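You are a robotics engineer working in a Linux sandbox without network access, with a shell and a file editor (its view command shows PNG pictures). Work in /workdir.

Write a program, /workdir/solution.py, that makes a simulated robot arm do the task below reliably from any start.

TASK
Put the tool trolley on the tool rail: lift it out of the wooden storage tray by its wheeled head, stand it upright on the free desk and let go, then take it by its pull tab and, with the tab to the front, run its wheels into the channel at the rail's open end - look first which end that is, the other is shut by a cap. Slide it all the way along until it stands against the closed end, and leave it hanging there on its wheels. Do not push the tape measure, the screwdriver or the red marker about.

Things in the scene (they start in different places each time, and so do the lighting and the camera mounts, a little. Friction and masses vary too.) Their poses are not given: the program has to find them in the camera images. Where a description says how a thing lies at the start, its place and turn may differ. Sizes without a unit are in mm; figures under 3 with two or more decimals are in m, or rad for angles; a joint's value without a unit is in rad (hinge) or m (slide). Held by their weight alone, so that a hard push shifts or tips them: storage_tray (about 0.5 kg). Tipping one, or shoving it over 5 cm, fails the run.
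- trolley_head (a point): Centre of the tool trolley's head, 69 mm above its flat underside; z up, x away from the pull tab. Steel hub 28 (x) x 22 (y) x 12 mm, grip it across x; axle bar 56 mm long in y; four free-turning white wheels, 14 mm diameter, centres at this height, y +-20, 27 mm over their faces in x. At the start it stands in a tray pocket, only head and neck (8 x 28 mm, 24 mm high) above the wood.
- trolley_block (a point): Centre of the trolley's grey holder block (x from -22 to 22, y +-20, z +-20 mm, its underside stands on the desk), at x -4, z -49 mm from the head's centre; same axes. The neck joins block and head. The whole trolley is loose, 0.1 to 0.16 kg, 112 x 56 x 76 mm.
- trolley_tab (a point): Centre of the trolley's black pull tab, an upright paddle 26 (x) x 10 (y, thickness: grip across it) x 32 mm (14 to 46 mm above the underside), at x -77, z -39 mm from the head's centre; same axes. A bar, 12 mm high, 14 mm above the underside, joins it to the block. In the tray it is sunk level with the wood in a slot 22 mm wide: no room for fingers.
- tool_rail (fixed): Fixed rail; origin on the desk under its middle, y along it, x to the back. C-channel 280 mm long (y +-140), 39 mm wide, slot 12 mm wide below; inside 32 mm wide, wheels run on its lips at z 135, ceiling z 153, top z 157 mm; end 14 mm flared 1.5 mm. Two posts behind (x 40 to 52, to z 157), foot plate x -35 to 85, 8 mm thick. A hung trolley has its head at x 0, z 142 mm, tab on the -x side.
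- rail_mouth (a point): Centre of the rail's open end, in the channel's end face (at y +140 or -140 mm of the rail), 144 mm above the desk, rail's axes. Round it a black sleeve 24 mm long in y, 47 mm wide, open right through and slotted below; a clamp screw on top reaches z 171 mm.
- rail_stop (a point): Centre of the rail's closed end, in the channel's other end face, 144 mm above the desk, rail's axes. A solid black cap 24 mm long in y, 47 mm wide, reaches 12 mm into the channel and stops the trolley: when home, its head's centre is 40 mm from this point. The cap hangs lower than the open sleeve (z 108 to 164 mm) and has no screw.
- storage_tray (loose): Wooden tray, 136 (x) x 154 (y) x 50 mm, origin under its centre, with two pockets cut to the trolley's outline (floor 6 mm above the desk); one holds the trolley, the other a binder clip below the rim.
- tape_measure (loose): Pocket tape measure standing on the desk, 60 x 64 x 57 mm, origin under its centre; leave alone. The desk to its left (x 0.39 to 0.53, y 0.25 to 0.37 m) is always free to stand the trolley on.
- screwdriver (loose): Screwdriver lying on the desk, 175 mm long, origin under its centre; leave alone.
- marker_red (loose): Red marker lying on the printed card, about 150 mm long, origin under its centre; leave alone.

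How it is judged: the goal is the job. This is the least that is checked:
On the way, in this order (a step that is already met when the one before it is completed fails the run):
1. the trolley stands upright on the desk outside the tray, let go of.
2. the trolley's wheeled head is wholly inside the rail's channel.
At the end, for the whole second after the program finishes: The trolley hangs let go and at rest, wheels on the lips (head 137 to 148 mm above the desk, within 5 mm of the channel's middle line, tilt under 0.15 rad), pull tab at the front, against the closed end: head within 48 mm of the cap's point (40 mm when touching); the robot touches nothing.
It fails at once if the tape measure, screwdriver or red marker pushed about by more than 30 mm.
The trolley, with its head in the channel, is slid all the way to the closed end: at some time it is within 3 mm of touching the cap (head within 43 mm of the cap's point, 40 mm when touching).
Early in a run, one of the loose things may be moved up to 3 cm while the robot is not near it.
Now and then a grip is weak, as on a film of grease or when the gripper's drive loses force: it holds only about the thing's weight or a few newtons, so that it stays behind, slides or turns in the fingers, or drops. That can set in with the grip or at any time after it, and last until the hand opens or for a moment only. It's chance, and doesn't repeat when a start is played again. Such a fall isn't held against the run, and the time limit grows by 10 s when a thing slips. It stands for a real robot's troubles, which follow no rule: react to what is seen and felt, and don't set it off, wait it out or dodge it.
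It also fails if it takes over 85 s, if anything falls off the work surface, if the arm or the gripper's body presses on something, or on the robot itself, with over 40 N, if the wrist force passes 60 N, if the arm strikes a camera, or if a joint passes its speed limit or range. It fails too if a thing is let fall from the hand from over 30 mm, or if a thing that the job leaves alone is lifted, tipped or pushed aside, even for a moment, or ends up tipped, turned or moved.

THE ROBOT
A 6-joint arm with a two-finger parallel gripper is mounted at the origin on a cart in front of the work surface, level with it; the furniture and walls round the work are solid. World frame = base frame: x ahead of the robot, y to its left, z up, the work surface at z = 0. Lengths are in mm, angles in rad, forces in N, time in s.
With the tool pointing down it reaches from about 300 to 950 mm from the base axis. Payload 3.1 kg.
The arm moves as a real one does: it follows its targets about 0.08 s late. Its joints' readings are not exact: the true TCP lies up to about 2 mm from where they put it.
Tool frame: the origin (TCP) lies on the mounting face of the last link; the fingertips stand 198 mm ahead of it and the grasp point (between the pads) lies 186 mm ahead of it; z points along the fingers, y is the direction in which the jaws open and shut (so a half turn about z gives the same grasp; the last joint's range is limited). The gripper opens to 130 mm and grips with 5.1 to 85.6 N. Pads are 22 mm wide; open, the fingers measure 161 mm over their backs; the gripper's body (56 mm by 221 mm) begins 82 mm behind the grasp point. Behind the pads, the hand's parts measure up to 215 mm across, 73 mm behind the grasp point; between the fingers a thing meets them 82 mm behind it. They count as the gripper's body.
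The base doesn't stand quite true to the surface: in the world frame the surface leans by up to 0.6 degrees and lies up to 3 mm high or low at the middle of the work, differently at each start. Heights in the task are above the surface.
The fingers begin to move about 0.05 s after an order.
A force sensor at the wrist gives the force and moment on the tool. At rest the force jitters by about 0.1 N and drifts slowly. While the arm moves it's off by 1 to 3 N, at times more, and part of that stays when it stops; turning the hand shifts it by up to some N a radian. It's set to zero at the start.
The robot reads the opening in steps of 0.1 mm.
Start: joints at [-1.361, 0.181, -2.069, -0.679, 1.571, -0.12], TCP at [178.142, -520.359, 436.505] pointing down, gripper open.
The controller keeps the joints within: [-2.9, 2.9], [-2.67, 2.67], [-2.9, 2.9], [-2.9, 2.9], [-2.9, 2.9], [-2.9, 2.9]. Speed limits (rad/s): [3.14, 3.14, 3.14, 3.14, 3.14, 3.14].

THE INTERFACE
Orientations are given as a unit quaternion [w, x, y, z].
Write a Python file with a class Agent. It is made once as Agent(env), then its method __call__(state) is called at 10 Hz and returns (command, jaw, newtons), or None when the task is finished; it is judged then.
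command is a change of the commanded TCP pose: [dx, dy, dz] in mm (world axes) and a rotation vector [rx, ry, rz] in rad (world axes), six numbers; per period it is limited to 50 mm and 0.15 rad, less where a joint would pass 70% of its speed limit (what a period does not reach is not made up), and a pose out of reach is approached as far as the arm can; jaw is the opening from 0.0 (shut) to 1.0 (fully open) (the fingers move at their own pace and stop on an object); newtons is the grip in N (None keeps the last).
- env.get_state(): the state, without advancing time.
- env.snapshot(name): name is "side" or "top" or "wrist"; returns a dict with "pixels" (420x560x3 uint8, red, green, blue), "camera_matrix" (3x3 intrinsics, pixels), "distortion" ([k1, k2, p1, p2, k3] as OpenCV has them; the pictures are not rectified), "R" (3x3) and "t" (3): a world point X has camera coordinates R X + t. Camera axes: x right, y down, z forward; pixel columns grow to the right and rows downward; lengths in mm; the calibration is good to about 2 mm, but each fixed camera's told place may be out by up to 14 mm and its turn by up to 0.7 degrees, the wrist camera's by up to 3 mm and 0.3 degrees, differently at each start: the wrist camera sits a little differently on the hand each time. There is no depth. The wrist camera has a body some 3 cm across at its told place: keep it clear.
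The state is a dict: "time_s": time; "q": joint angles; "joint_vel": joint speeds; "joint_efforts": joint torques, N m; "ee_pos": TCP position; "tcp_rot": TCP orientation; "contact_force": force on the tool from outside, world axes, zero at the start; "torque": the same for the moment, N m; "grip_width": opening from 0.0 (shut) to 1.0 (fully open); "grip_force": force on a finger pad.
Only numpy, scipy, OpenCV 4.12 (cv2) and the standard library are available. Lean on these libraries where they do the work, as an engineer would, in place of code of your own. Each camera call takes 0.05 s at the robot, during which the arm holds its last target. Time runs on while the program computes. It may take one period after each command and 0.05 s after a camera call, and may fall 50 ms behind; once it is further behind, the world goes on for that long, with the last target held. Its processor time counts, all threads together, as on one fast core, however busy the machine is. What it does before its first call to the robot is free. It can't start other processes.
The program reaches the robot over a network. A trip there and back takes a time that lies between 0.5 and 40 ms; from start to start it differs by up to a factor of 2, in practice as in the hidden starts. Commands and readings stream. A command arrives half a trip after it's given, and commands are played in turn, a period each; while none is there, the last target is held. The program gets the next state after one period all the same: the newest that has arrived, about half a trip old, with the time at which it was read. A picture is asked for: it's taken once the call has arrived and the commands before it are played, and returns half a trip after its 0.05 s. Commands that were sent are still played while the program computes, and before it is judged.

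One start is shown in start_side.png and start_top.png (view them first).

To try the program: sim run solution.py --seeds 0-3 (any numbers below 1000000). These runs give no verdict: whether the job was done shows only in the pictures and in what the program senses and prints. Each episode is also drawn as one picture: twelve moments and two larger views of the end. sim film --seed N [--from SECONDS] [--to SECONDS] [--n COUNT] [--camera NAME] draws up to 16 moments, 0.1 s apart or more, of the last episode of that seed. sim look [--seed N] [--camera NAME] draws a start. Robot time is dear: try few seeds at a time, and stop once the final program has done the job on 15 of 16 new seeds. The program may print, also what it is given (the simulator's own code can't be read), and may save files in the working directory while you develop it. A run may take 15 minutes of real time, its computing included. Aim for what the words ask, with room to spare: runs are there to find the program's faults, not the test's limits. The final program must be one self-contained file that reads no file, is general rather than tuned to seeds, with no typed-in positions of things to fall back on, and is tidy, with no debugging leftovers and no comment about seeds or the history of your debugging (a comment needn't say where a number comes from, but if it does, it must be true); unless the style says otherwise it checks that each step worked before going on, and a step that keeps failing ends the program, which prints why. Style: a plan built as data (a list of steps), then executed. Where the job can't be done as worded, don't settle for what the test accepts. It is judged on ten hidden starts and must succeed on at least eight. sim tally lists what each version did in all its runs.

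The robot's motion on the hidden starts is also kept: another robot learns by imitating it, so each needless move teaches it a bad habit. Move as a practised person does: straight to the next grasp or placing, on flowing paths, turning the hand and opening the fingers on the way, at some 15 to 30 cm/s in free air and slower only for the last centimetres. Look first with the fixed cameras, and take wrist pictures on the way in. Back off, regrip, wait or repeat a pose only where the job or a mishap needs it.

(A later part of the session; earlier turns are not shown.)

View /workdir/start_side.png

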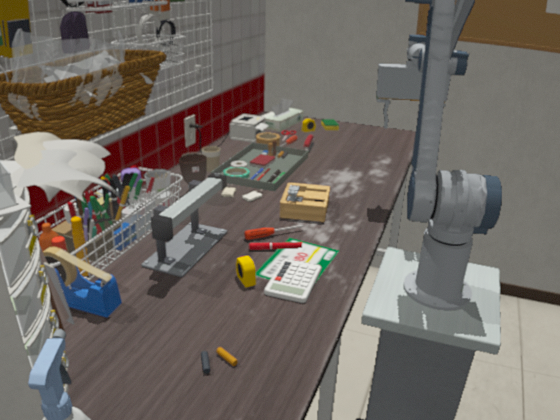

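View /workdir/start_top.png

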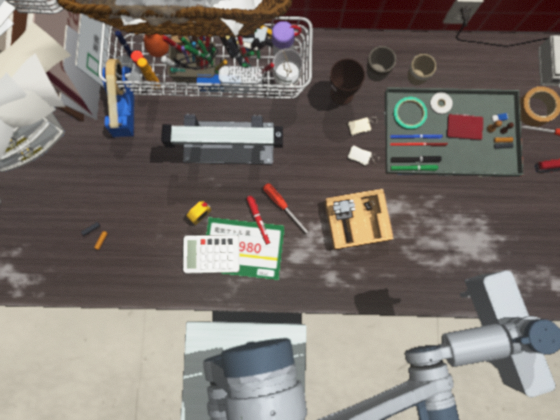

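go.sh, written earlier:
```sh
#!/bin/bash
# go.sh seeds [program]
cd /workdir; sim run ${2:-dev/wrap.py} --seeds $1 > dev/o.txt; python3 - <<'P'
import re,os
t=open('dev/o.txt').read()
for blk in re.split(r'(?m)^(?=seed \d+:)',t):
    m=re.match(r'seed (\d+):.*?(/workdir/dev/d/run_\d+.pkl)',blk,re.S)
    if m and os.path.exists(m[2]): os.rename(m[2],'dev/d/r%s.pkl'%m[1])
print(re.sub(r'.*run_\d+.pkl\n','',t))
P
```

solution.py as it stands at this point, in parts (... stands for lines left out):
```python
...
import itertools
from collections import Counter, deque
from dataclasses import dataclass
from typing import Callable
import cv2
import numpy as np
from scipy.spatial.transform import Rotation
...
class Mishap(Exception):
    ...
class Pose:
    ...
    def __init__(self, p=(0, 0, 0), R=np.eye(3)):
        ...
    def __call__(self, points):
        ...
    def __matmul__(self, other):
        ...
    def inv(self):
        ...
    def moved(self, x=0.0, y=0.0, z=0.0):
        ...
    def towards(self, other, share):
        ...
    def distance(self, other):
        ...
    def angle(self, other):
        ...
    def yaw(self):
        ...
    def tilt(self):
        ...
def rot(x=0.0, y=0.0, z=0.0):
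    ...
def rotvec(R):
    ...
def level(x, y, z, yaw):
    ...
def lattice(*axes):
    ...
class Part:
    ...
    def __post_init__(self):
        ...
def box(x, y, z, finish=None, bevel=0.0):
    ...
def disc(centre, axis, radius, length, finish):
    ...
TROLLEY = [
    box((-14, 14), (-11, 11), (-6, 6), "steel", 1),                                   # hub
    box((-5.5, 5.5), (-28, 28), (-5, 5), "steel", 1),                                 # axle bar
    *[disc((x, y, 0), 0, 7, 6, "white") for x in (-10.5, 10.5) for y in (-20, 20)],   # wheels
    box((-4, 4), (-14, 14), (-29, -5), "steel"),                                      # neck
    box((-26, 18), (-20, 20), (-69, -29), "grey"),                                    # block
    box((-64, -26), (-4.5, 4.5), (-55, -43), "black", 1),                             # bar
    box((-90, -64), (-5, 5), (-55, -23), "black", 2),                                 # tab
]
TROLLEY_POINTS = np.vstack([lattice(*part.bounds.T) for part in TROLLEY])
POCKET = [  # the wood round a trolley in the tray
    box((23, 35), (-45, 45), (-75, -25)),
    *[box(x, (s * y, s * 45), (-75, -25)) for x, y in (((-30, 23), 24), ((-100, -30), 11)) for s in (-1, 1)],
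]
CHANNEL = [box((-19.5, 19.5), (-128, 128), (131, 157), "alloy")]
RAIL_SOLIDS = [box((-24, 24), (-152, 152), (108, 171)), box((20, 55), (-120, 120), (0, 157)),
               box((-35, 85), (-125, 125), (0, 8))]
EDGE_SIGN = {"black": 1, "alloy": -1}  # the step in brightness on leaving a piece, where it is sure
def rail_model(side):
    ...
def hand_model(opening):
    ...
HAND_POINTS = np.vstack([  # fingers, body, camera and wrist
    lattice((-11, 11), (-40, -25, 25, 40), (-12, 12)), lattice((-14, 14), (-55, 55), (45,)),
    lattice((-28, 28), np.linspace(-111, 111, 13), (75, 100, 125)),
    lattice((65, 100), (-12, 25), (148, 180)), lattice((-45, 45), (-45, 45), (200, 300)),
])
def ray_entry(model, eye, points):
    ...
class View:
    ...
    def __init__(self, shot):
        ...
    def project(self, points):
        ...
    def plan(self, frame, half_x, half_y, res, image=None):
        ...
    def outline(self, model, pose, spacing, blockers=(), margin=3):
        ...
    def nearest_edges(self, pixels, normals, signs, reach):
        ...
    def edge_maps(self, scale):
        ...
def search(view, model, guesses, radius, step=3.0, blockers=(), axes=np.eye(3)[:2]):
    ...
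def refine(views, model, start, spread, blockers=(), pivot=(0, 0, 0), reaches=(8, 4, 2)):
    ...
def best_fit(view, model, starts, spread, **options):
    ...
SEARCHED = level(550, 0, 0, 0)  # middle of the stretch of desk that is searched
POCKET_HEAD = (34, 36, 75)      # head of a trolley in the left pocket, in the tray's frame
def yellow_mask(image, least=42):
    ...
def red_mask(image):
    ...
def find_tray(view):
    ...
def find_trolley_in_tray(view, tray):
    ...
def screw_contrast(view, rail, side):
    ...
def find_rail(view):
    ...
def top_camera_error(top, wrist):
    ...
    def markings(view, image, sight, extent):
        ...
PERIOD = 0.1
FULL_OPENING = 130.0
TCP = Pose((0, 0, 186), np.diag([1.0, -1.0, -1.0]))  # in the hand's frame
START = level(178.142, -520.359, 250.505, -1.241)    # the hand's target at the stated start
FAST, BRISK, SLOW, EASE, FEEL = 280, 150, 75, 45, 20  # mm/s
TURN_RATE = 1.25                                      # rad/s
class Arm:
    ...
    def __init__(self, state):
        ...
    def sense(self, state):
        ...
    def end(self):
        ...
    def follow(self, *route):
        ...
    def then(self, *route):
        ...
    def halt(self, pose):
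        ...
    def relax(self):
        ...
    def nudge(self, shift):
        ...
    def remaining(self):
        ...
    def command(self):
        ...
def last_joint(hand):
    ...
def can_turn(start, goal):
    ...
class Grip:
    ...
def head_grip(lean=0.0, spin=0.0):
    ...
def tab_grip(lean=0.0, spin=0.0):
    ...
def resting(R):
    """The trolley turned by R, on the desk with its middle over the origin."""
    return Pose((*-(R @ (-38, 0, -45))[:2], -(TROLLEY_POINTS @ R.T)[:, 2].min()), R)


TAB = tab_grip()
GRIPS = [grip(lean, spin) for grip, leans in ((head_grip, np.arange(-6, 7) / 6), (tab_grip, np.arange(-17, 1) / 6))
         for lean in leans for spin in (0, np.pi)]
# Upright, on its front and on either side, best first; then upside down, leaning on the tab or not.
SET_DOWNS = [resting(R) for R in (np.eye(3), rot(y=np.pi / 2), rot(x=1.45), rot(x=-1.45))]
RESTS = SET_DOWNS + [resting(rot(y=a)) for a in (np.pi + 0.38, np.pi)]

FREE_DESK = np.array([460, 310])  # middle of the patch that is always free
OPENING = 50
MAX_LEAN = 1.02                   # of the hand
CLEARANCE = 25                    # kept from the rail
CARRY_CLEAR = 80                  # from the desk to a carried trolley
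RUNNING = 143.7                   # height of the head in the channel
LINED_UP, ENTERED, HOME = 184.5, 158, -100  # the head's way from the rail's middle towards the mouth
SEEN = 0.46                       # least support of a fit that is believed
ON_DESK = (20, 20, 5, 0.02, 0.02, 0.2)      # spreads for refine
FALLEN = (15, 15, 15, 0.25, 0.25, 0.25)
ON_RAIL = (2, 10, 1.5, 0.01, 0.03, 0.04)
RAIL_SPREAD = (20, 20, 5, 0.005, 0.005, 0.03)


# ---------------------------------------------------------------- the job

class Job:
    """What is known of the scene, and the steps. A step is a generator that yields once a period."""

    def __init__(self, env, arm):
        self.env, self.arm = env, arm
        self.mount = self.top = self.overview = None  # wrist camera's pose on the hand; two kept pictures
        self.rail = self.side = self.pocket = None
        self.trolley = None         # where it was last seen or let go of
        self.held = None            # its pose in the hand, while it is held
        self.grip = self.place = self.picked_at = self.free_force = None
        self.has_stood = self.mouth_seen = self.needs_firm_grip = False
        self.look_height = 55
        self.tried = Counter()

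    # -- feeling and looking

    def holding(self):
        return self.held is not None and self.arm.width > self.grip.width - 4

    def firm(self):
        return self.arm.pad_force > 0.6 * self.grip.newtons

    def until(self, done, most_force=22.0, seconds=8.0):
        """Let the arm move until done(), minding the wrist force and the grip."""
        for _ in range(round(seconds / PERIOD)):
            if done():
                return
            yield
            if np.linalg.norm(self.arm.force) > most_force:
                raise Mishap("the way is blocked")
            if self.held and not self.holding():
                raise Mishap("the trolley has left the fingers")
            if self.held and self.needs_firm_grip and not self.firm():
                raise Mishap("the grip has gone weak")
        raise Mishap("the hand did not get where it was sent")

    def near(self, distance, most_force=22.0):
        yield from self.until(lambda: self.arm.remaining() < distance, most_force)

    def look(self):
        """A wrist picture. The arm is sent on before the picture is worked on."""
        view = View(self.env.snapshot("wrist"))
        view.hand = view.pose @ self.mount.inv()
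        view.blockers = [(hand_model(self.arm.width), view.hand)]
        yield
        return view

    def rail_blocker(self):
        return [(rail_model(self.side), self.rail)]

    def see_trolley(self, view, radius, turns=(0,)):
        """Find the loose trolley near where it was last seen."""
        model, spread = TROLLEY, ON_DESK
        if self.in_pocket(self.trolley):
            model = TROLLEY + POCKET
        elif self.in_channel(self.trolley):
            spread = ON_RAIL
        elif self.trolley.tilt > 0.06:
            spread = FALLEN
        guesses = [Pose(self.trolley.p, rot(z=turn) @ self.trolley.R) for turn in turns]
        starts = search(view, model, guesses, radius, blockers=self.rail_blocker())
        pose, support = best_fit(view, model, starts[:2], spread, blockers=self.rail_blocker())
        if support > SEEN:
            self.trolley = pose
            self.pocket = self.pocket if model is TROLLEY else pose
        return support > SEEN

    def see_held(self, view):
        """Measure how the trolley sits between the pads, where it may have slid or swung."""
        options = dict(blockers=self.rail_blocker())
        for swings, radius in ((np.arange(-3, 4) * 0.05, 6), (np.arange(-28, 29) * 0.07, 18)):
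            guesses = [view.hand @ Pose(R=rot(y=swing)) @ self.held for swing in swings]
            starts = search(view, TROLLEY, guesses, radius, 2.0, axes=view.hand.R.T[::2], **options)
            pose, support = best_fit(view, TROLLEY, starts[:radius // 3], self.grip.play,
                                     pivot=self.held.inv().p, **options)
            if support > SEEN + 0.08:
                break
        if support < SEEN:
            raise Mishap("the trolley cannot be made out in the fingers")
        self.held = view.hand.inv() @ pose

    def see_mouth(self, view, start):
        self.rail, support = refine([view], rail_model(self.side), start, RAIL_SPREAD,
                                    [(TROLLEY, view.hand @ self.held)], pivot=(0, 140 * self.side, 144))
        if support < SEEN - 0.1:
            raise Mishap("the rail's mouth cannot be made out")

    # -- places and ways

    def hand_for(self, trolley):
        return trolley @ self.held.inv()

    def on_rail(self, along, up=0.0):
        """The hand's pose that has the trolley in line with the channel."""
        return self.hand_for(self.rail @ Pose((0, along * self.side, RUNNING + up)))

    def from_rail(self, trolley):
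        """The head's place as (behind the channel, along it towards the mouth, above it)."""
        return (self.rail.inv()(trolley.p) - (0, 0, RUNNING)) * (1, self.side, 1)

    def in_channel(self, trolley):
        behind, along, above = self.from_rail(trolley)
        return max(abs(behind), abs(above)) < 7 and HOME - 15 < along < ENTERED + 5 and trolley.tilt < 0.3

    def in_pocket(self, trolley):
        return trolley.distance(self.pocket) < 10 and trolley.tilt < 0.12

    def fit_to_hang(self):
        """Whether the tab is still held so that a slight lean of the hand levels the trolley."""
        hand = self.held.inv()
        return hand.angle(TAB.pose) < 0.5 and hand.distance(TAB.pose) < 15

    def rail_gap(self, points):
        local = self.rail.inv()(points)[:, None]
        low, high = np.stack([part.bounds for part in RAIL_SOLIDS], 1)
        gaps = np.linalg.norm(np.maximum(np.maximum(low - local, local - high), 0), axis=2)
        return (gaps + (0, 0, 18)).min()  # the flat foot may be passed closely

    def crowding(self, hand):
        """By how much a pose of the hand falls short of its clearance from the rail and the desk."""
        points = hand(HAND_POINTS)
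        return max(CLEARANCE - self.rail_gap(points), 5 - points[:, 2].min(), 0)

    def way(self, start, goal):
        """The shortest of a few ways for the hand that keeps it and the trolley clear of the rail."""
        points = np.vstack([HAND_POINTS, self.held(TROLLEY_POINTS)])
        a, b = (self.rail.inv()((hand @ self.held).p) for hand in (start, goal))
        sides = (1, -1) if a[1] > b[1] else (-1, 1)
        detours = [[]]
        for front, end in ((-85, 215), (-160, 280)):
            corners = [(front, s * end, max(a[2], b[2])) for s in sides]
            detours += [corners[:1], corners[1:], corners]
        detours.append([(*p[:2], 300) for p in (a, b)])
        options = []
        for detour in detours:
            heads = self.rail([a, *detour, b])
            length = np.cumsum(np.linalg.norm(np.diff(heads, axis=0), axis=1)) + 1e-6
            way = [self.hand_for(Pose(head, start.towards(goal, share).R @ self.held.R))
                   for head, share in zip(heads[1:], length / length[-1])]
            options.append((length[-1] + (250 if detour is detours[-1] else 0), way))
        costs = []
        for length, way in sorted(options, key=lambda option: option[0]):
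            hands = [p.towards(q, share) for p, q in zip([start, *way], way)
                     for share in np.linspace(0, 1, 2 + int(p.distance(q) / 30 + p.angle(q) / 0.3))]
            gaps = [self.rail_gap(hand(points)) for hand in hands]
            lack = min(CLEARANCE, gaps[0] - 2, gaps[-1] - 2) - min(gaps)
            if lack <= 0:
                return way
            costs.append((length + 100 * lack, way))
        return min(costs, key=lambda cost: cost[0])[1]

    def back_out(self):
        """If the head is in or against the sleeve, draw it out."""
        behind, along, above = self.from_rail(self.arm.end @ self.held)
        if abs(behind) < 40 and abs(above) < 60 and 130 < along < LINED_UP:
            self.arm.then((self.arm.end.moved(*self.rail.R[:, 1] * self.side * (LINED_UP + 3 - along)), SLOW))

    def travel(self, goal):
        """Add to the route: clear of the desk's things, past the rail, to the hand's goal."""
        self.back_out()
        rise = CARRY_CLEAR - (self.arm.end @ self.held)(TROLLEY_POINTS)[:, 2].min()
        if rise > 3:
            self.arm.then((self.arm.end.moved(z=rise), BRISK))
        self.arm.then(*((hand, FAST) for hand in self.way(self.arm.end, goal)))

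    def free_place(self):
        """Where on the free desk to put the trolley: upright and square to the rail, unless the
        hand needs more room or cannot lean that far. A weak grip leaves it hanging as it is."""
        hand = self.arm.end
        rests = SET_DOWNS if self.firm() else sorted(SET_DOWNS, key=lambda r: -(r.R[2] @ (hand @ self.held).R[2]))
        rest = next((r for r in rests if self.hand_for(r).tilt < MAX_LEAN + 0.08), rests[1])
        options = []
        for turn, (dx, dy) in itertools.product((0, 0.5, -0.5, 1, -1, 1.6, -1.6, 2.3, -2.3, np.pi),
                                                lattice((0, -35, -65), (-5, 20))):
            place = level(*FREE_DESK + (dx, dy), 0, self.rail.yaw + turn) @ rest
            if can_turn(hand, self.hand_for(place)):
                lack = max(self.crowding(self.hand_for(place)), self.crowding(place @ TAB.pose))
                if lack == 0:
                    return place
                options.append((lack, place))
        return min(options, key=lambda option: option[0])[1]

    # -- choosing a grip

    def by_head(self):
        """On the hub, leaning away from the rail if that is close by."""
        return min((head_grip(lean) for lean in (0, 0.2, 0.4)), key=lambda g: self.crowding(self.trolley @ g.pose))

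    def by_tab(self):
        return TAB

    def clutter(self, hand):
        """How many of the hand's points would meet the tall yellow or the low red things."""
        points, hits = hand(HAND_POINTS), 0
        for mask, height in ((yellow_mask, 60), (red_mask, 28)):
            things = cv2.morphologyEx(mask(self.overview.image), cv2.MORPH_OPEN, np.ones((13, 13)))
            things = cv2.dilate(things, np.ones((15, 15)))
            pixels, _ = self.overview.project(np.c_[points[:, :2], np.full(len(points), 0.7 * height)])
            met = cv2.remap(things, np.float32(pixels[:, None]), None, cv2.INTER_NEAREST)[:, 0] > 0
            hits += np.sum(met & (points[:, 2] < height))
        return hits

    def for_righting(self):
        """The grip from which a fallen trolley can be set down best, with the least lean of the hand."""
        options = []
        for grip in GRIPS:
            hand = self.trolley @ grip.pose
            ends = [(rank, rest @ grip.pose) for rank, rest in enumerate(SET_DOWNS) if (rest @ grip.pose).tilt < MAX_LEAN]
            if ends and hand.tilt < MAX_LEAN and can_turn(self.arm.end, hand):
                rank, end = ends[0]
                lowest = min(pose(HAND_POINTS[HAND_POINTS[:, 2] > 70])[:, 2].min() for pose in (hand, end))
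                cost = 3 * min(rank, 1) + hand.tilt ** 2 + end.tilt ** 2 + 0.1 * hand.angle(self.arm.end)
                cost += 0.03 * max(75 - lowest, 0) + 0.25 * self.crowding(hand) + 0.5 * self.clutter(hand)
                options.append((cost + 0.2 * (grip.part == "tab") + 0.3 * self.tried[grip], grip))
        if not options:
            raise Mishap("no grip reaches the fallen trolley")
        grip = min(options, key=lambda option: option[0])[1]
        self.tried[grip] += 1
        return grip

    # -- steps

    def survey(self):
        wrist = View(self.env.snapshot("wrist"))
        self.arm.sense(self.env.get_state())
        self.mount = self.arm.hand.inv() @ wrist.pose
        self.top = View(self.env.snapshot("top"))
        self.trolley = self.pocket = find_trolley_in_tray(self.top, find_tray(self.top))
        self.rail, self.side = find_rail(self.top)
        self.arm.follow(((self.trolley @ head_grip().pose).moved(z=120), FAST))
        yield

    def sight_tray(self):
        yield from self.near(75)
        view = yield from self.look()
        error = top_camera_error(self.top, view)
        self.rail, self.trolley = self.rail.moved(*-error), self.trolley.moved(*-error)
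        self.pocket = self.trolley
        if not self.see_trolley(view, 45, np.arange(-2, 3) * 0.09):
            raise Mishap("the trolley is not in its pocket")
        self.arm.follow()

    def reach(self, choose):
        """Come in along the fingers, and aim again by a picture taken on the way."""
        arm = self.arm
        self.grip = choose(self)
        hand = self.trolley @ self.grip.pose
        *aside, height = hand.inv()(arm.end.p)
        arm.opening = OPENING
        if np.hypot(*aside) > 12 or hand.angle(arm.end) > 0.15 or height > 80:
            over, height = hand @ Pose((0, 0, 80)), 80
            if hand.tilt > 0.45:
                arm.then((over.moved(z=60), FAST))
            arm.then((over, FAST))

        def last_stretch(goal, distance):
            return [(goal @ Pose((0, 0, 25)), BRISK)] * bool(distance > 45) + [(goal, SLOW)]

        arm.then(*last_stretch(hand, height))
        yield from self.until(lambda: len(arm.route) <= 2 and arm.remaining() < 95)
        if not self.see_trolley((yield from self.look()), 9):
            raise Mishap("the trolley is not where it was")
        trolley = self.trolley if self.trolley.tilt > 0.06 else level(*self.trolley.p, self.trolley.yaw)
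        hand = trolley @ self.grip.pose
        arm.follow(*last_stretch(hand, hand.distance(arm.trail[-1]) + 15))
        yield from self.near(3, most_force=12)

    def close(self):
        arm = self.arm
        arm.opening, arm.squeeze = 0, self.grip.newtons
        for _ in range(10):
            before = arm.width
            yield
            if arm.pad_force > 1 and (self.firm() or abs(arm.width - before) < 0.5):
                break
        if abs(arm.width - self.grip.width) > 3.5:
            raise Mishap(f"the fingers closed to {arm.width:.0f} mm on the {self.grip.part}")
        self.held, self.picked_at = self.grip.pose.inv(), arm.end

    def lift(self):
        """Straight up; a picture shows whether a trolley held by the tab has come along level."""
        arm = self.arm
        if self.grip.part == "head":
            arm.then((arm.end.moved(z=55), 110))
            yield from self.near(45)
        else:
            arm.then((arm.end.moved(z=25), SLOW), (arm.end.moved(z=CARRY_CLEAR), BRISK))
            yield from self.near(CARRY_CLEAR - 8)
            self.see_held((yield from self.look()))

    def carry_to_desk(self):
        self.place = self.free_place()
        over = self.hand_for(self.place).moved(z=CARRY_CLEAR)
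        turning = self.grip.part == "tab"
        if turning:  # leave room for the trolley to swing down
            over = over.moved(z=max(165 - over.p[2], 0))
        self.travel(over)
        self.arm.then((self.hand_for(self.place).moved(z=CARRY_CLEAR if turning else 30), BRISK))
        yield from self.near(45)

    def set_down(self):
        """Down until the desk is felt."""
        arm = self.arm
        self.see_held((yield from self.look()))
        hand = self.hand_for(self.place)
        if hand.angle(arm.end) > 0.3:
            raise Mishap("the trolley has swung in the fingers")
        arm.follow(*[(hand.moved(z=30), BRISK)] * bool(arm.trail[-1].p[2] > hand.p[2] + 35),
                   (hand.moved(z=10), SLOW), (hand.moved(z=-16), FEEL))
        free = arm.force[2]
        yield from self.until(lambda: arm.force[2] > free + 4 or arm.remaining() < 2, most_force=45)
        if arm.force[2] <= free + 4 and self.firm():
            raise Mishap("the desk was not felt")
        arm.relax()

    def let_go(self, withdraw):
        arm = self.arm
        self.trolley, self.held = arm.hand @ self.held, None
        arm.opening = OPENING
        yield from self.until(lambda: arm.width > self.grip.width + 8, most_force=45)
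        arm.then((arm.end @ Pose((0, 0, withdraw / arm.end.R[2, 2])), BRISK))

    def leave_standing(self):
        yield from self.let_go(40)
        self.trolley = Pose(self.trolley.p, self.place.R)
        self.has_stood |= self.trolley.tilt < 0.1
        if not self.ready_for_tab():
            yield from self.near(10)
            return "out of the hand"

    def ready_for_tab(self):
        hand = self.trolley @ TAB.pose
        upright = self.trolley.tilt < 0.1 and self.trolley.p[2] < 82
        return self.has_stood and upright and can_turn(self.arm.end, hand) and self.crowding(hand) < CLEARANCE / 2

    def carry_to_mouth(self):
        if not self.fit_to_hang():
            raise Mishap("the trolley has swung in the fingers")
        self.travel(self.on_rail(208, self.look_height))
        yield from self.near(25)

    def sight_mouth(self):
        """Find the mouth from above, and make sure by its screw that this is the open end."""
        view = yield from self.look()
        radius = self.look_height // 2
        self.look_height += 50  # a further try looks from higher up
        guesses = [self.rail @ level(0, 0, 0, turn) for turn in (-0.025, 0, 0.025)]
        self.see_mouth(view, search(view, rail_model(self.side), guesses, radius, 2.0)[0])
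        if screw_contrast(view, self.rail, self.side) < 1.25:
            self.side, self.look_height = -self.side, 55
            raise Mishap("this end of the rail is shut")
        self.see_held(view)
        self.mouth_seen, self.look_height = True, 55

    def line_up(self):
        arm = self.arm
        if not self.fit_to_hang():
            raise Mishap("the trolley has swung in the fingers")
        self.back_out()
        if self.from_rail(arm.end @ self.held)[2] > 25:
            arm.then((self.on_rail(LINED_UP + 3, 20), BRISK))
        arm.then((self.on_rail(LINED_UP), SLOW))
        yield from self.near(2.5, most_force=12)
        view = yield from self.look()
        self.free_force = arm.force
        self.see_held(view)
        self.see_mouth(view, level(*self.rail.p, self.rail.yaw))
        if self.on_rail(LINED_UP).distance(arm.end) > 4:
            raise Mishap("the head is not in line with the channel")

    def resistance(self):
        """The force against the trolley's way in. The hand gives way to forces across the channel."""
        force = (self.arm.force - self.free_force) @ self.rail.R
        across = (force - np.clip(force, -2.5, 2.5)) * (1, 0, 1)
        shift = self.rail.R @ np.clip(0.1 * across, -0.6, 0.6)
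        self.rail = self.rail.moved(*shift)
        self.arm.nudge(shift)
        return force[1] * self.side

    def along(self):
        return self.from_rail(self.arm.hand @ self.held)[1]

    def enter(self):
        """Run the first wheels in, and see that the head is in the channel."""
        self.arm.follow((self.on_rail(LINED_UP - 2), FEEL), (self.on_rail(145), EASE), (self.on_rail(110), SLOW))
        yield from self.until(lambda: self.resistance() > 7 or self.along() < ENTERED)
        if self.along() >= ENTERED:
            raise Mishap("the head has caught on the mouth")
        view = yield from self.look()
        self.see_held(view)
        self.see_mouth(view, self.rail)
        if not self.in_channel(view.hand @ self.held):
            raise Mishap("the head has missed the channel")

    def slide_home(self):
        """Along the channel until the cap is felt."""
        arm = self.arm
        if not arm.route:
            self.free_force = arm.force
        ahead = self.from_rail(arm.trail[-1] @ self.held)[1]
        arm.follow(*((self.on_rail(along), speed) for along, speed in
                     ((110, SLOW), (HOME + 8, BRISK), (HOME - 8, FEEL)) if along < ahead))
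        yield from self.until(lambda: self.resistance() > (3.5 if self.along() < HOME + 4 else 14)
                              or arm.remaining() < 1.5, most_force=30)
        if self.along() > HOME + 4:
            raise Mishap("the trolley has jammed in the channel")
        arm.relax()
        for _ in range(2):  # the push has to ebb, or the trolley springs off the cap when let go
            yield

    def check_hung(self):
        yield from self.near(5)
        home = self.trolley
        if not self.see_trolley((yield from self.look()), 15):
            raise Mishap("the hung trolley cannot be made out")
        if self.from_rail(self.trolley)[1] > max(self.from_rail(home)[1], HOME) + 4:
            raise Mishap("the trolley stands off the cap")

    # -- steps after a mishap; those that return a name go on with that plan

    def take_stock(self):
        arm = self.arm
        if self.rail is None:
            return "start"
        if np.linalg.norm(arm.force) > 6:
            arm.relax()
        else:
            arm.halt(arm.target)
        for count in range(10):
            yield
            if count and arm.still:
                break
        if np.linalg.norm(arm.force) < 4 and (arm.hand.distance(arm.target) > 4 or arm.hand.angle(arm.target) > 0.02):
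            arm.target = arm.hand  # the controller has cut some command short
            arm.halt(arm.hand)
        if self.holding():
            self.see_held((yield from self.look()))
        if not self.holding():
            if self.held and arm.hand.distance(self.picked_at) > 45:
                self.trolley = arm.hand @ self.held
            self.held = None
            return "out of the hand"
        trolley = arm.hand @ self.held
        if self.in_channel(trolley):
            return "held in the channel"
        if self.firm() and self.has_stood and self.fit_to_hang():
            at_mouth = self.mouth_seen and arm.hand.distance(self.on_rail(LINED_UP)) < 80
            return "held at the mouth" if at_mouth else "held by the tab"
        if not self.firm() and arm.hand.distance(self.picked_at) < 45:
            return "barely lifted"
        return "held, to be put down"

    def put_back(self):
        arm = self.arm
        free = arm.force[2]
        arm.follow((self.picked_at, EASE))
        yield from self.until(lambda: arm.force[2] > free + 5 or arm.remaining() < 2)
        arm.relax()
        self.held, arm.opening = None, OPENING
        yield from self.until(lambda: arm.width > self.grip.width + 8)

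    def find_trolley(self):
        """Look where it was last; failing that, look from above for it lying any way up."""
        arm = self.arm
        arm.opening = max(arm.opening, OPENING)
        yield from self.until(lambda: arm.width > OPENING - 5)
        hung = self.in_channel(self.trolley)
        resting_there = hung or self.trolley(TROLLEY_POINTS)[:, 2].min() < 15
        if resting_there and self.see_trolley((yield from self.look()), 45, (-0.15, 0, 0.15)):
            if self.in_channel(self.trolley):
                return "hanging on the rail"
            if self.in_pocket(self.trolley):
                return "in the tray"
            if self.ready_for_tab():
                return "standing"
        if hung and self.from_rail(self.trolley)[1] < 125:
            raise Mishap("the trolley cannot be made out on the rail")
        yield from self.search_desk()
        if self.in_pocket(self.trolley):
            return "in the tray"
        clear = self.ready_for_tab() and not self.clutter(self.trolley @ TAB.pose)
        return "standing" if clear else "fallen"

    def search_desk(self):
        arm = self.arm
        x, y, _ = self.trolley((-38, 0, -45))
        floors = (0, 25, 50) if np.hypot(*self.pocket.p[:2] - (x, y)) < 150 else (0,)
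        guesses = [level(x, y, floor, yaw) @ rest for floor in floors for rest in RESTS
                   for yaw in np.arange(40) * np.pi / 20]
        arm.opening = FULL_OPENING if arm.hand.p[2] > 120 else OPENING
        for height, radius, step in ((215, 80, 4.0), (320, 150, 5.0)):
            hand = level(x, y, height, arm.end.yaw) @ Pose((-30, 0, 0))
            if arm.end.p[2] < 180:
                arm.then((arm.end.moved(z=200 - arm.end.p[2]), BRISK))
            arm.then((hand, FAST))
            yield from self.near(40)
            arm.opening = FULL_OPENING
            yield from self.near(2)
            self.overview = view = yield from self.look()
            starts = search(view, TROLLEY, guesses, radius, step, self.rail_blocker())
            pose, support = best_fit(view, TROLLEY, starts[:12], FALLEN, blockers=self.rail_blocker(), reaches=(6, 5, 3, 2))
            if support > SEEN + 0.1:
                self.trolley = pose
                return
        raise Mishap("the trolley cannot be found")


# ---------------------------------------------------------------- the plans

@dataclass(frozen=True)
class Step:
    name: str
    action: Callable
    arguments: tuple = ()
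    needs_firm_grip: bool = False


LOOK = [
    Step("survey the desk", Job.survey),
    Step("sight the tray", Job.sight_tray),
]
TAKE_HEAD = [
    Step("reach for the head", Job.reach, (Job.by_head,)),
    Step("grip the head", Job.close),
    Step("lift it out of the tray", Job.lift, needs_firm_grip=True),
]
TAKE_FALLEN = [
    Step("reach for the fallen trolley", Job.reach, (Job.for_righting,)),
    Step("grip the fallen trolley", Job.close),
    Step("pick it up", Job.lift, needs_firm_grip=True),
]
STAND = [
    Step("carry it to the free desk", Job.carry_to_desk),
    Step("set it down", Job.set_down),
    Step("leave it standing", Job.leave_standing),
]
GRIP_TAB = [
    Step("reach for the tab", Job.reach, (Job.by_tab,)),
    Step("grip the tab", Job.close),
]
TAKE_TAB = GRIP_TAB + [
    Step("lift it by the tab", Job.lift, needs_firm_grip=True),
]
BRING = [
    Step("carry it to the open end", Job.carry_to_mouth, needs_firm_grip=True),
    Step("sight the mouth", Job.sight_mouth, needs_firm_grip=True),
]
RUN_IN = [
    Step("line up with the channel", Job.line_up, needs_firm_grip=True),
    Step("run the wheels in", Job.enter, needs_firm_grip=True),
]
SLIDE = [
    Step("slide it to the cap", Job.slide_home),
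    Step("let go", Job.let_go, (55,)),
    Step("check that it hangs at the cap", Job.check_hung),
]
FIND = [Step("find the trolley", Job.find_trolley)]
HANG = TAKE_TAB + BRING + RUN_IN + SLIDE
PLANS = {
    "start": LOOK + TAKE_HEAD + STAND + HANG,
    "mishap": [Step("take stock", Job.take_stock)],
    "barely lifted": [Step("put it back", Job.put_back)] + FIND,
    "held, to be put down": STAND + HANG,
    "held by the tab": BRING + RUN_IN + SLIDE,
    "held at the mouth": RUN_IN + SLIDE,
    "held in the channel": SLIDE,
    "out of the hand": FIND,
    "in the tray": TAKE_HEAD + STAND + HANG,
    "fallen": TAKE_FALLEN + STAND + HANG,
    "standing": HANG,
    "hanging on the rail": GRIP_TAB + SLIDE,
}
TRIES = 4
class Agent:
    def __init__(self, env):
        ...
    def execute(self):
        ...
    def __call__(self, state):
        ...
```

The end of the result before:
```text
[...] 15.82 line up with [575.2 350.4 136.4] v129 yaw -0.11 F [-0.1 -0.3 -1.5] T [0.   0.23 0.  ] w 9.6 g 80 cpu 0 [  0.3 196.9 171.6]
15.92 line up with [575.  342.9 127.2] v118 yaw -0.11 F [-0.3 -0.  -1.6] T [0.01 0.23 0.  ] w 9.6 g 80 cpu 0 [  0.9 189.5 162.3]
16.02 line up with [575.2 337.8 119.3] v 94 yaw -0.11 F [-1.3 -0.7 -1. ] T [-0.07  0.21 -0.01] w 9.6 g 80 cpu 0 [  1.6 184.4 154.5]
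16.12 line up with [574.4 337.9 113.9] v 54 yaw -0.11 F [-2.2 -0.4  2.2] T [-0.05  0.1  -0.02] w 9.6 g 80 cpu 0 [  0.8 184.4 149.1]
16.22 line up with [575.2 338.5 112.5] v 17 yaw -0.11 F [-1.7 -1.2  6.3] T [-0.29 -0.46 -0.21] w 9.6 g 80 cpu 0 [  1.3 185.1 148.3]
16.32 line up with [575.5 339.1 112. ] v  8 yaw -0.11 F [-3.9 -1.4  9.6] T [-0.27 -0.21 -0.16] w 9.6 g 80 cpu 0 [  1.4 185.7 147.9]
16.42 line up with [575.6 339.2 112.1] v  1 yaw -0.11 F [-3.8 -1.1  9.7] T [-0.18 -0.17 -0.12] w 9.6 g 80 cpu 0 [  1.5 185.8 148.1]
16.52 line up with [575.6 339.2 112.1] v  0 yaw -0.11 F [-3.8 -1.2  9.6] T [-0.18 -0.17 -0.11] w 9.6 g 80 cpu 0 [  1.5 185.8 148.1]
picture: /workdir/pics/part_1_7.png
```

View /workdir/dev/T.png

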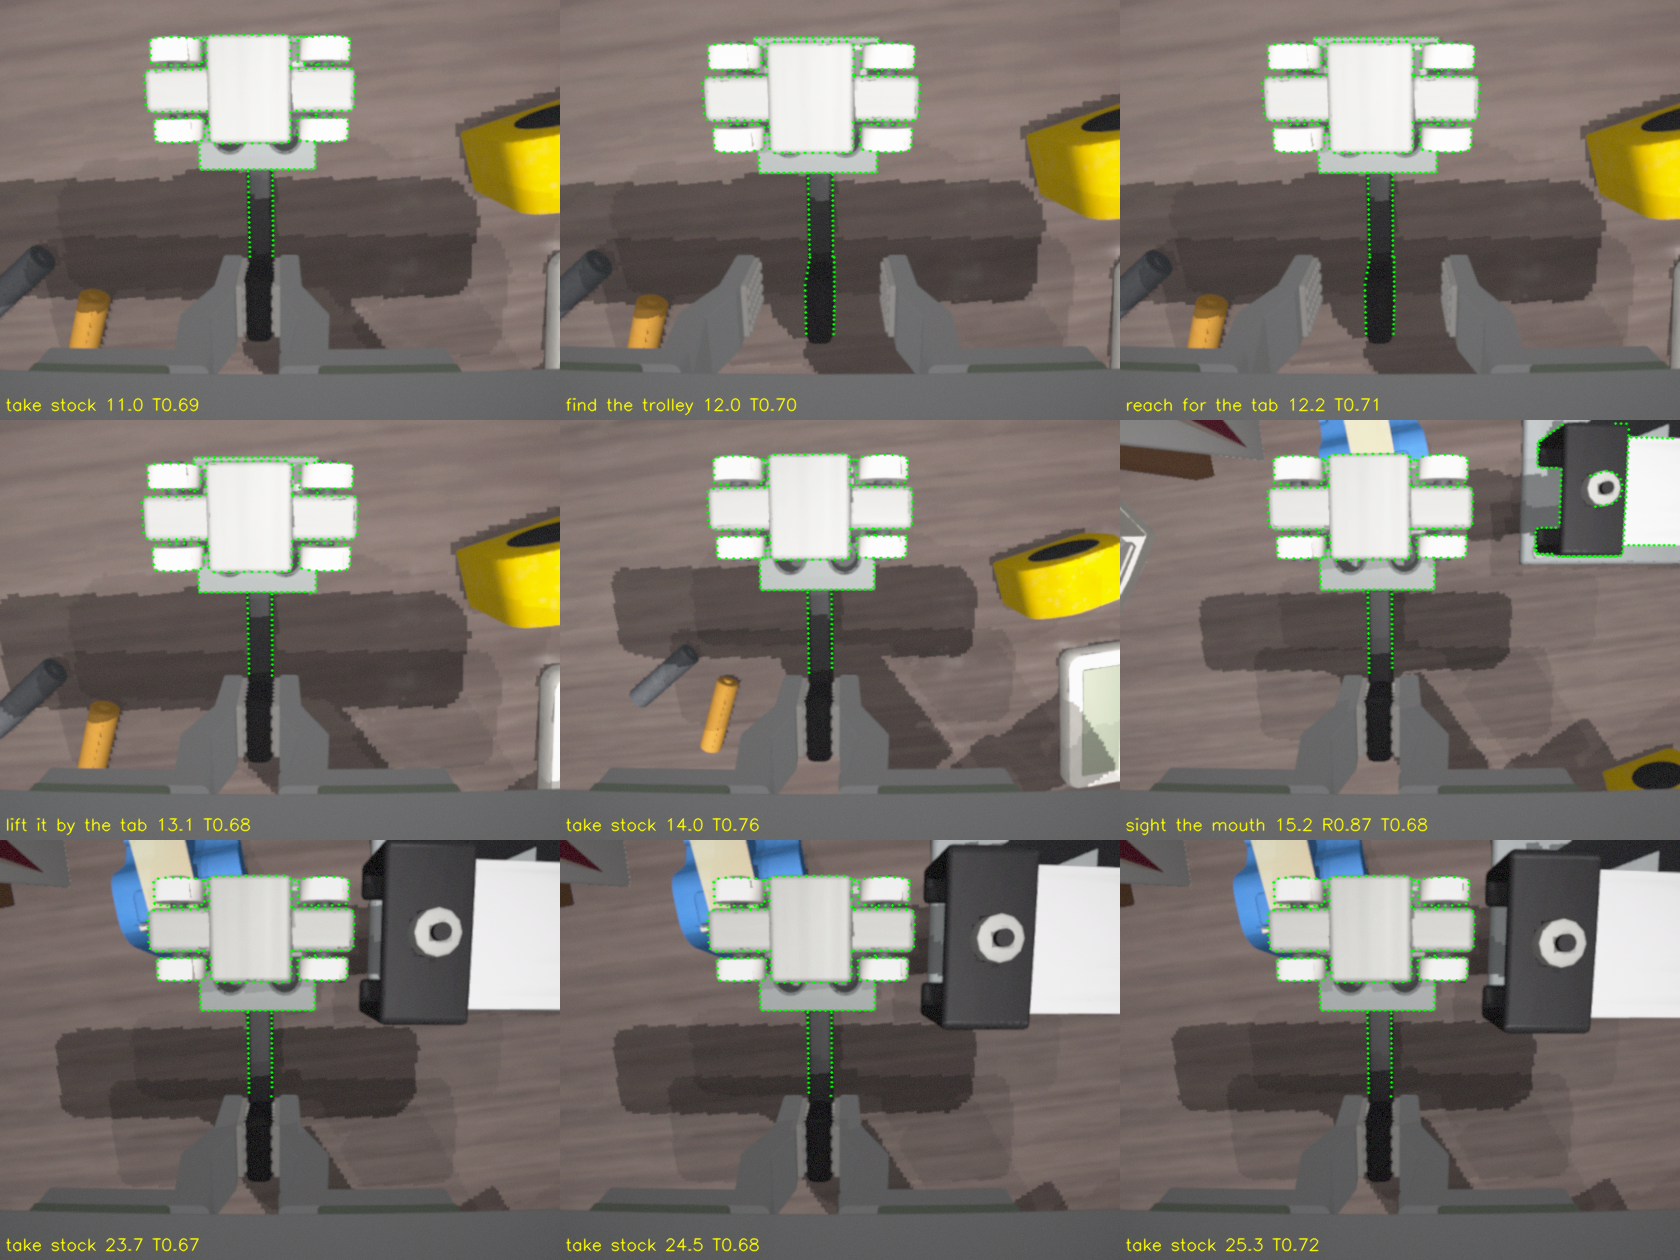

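```bash
cd /workdir; python3 - <<'E'
s=open('solution.py').read()
def rep(a,b):
    global s
    assert s.count(a)==1,a
    s=s.replace(a,b)
rep('''most_force=22.0, seconds=8.0):
        """Let the arm move until done(), minding the wrist force and the grip."""
        for _ in range(round(seconds / PERIOD)):
            if done():
                return
            yield
''','''most_force=22.0):
        """Let the arm move until done(), minding the wrist force and the grip."""
        overdue = 0.0
        while not done():
            overdue = 0.0 if self.arm.route else overdue + PERIOD
            if overdue > 1.5:
                raise Mishap("the hand did not get where it was sent")
            yield
''')
rep('''                raise Mishap("the grip has gone weak")
        raise Mishap("the hand did not get where it was sent")
''','''                raise Mishap("the grip has gone weak")
''')
rep('''        self.travel(self.on_rail(208, self.look_height))
        yield from self.near(25)
''','''        self.travel(self.on_rail(206, self.look_height))
        self.arm.then((self.on_rail(202, self.look_height - 20), SLOW))
        yield from self.near(42)
''')
a=s.index("    def line_up(self):");b=s.index("    def resistance")
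s=s[:a]+'''    def line_up(self):
        """Down to the channel's height just outside the sleeve. Should the block meet something
        on the desk a little sooner, the sleeve has the headroom to go in from there."""
        arm = self.arm
        if not self.fit_to_hang():
            raise Mishap("the trolley has swung in the fingers")
        self.back_out()
        if self.from_rail(arm.end @ self.held)[2] > 25:
            arm.then((self.on_rail(LINED_UP + 3, 20), BRISK))
        arm.then((self.on_rail(LINED_UP, 4), SLOW), (self.on_rail(LINED_UP), EASE))
        yield from self.until(lambda: arm.remaining() < 2.5 or (not arm.route and arm.force[2] > 4), most_force=15)
        if arm.force[2] > 4:
            arm.relax()
        else:
            self.free_force = arm.force
        view = yield from self.look()
        self.see_held(view)
        self.see_mouth(view, level(*self.rail.p, self.rail.yaw))
        behind, along, above = self.from_rail(view.hand @ self.held)
        if max(abs(behind), abs(along - LINED_UP)) > 4.5 or not -4.5 < above < 7:
            raise Mishap("the head is not in line with the channel")

'''+s[b:]
rep('''        self.arm.follow((self.on_rail(LINED_UP - 2), FEEL), (self.on_rail(145), EASE), (self.on_rail(110), SLOW))
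''','''        above = max(self.from_rail(self.arm.end @ self.held)[2], 0)
        self.arm.follow((self.on_rail(LINED_UP - 2, above), FEEL), (self.on_rail(171), EASE),
                        (self.on_rail(145), EASE), (self.on_rail(110), SLOW))
''')
rep("self.picked_at = self.free_force = None","self.picked_at = None\n        self.free_force = np.zeros(3)")
open('solution.py','w').write(s)
E
cat > dev/mk.py <<'E'
import sys
# mk.py name step delay mode   (mode: weak | drop | weakdrop | blip:N)
name,step,delay,mode=sys.argv[1:5]
open('dev/%s.py'%name,'w').write(f'''exec(open('/workdir/dev/wrap.py').read())
def meddle(s,st,r):
    c,jaw,n=r;s.always=True
    if not hasattr(s,'t0') and s.step.name.startswith({step!r}): s.t0=s.t+{delay};s.over=False
    if hasattr(s,'t0') and not s.over and s.t>=s.t0:
        mode={mode!r};dt=s.t-s.t0
        if jaw>0: s.over=True
        elif mode=='weak': n=5.1
        elif mode.startswith('blip'): n=5.1 if dt<float(mode[5:]) else n
        elif mode.startswith('drop'):
            k=float(mode[5:] or 0);n=5.1
            if k<=dt<k+.3: jaw=(s.job.grip.width+3)/130
    return c,jaw,n
Agent.meddle=meddle
''')
E
python3 dev/mk.py mA "carry it to the open" 0.9 weak; python3 dev/mk.py mB "carry it to the free" 1.3 drop;  dev/go.sh 7; dev/go.sh 4 dev/mA.py; dev/go.sh 1 dev/mB.py
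```

```text
seed 7: ran (29.3 s, 0.19 s of it while the program computed)
  peaks (forces smoothed over 0.04 s; joint_speed as a share of its limit): {'wrist_N': 16.46, 'joint_speed': 0.38}
  printed:
         . survey the desk 0.0 R 0.57 [632.99 149.41   0.  ] [ 0.   -0.   -6.28]
         . sight the tray 1.9 T 0.82 [ 435.28 -225.93   72.27] [ 0.71 -0.26 27.96]
         . reach for the head 2.5 T 0.89 [ 435.2  -226.56   73.25] [ 0.83 -0.52 27.94]
    'lift it out of the tray' failed: the grip has gone weak.
       !! weak take stock 3.55 33.7 27.7
         . take stock 3.9 T 0.49 inhand [ 0.64  0.31 -1.65] [ 4.02 -0.45  1.64]
         . take stock 3.9 T 0.52 inhand [ 0.76 -0.04 -0.61] [ 3.57 -0.38  1.25]
    -- put it back 3.9
         . find the trolley 5.0 T 0.82 [ 435.34 -226.     73.63] [ 0.81 -0.63 28.44]
    -- reach for the head 5.0
         . reach for the head 5.2 T 0.82 [ 435.4  -226.05   73.86] [ 0.78 -0.71 28.43]
         . set it down 8.5 T 0.78 inhand [ 1.17  0.2  -0.26] [ 0.48 -0.11  0.28]
         . reach for the tab 11.4 T 0.82 [465.13 304.08  71.63] [ 0.6   0.01 -5.96]
         . lift it by the tab 13.2 T 0.64 inhand [0.11 1.13 0.48] [-0.01  0.41 -0.01]
         . sight the mouth 14.6 R 0.90 mouth [645.1 287.1 146.8] [ 0.03 -0.01 -6.07]
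         . sight the mouth 14.6 T 0.63 inhand [0.06 1.1  0.24] [-0.03  0.32 -0.02]
         . line up with the cha 15.6 T 0.66 inhand [0.08 1.11 0.29] [-0.08  0.37  0.03]
         . line up with the cha 15.6 R 0.89 mouth [645.1 287.1 147.5] [ 0.09 -0.   -5.83]
    'run the wheels in' failed: the grip has gone weak.
       !! weak take stock 15.71 38.0 9.8
         . take stock 16.1 T 0.68 inhand [ 0.99  1.49 -2.89] [0.11 2.11 0.11]
    -- carry it to the free desk 16.1
         . set it down 17.5 T 0.70 inhand [ 2.72  1.47 -5.68] [-0.32  4.    0.14]
         . reach for the tab 19.2 T 0.75 [499.82 302.22  71.98] [-0.03  0.24 -5.77]
         . lift it by the tab 20.7 T 0.64 inhand [-0.35  1.27 -0.36] [0.02 0.32 0.1 ]
         . sight the mouth 22.0 R 0.92 mouth [645.1 287.3 146.9] [ 0.1  -0.   -5.99]
         . sight the mouth 22.0 T 0.67 inhand [-0.28  1.3  -0.42] [-0.05  0.37  0.17]
         . line up with the cha 22.9 T 0.68 inhand [-0.88  0.98  0.41] [-0.09 -0.45  0.02]
         . line up with the cha 22.9 R 0.77 mouth [645.2 287.2 147.5] [ 0.08 -0.   -5.84]
         . run the wheels in 24.1 T 0.64 inhand [-0.5   1.19 -0.63] [ 0.36  0.07 -0.22]
         . run the wheels in 24.1 R 0.94 mouth [645.  287.1 147.7] [ 0.1   0.04 -5.84]
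         . check that it hangs  28.0 T 0.75 onrail [ -1.48 -97.07 143.9 ] [0.11 0.12 0.72]
    The trolley hangs against the closed end.
seed 7 drawn, picture: /workdir/pics/film_31_7.png
1 run

seed 4: stopped at 19.28 s: the force at the wrist passed 60 N (19.28 s, 0.18 s of it while the program computed)
  peaks (forces smoothed over 0.04 s; joint_speed as a share of its limit): {'wrist_N': 64.7, 'joint_speed': 0.71}
  printed:
         . survey the desk 0.0 R 0.57 [632.14  25.65  -0.  ] [-0.    0.    2.28]
         . sight the tray 1.5 T 0.63 [ 487.89 -398.48   76.6 ] [0.43 0.74 9.57]
         . reach for the head 2.1 T 0.81 [ 485.66 -398.26   72.86] [0.52 0.21 9.55]
         . set it down 6.7 T 0.65 inhand [0.24 0.16 0.6 ] [0.31 0.25 0.33]
         . reach for the tab 9.9 T 0.78 [501.11 309.67  66.35] [0.26 0.52 2.56]
         . lift it by the tab 11.6 T 0.68 inhand [-0.06  0.47 -0.34] [ 0.34  0.6  -0.02]
    'carry it to the open end' failed: the grip has gone weak.
       !! weak take stock 12.64 5.1 10.0
         . take stock 13.2 T 0.43 inhand [  8.04   1.08 -22.08] [-0.62 11.66  0.26]
         . take stock 13.2 T 0.76 inhand [ 10.51   0.85 -42.28] [-0.14 29.3   0.23]
    -- carry it to the free desk 13.2
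         . set it down 14.8 T 0.77 inhand [  7.14   0.88 -67.01] [-0.1  46.02  0.41]
         . reach for the tab 18.3 T 0.62 [506.74 314.14  64.29] [ 0.21 -3.48  1.83]
    'reach for the tab' failed: the way is blocked.
seed 4 drawn, picture: /workdir/pics/film_32_4.png
1 run

seed 1: ran (31.57 s, 13.63 s of it while the program computed)
  peaks (forces smoothed over 0.04 s; joint_speed as a share of its limit): {'wrist_N': 6.05, 'joint_speed': 0.32}
  printed:
         . survey the desk 0.0 R 0.51 [606.46  26.63  -0.  ] [ 0.   -0.   11.47]
         . sight the tray 1.8 T 0.78 [ 504.34 -350.93   72.35] [  0.51   0.24 -15.27]
         . reach for the head 2.4 T 0.85 [ 504.01 -351.19   71.84] [  0.39   0.55 -15.12]
       !! weak carry it to the free desk 5.15 0.0 28.4
    'carry it to the free desk' failed: the trolley has left the fingers.
    -- find the trolley 6.0
         . find the trolley 7.5 T 0.38 [400.41  29.35  15.66] [ 67.59  75.02 -70.27]
         . find the trolley 9.8 T 0.42 [400.83  30.16  18.25] [ 65.18  70.03 -69.85]
    'find the trolley' failed: the trolley cannot be found.
    -- take stock 9.8
    -- find the trolley 12.0
         . find the trolley 13.0 T 0.39 [400.23  29.34  15.29] [ 67.93  75.16 -70.3 ]
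         . find the trolley 15.6 T 0.42 [400.32  30.01  16.13] [ 65.32  70.21 -70.02]
    'find the trolley' failed: the trolley cannot be found.
    -- take stock 15.6
    -- find the trolley 17.9
         . find the trolley 19.2 T 0.41 [411.43 111.29  13.93] [-113.49 -112.79  -20.64]
         . find the trolley 21.8 T 0.37 [387.71  59.15  11.35] [ 115.6  -115.35   16.21]
    'find the trolley' failed: the trolley cannot be found.
    -- take stock 21.8
    -- find the trolley 24.2
         . find the trolley 25.5 T 0.39 [400.3   29.42  15.63] [ 68.07  75.37 -70.06]
         . find the trolley 28.1 T 0.37 [387.81  59.19  11.93] [ 115.67 -115.57   15.84]
    Giving up: 'find the trolley' has failed 4 times; the trolley cannot be found.
seed 1 drawn, picture: /workdir/pics/film_33_1.png
1 run
```

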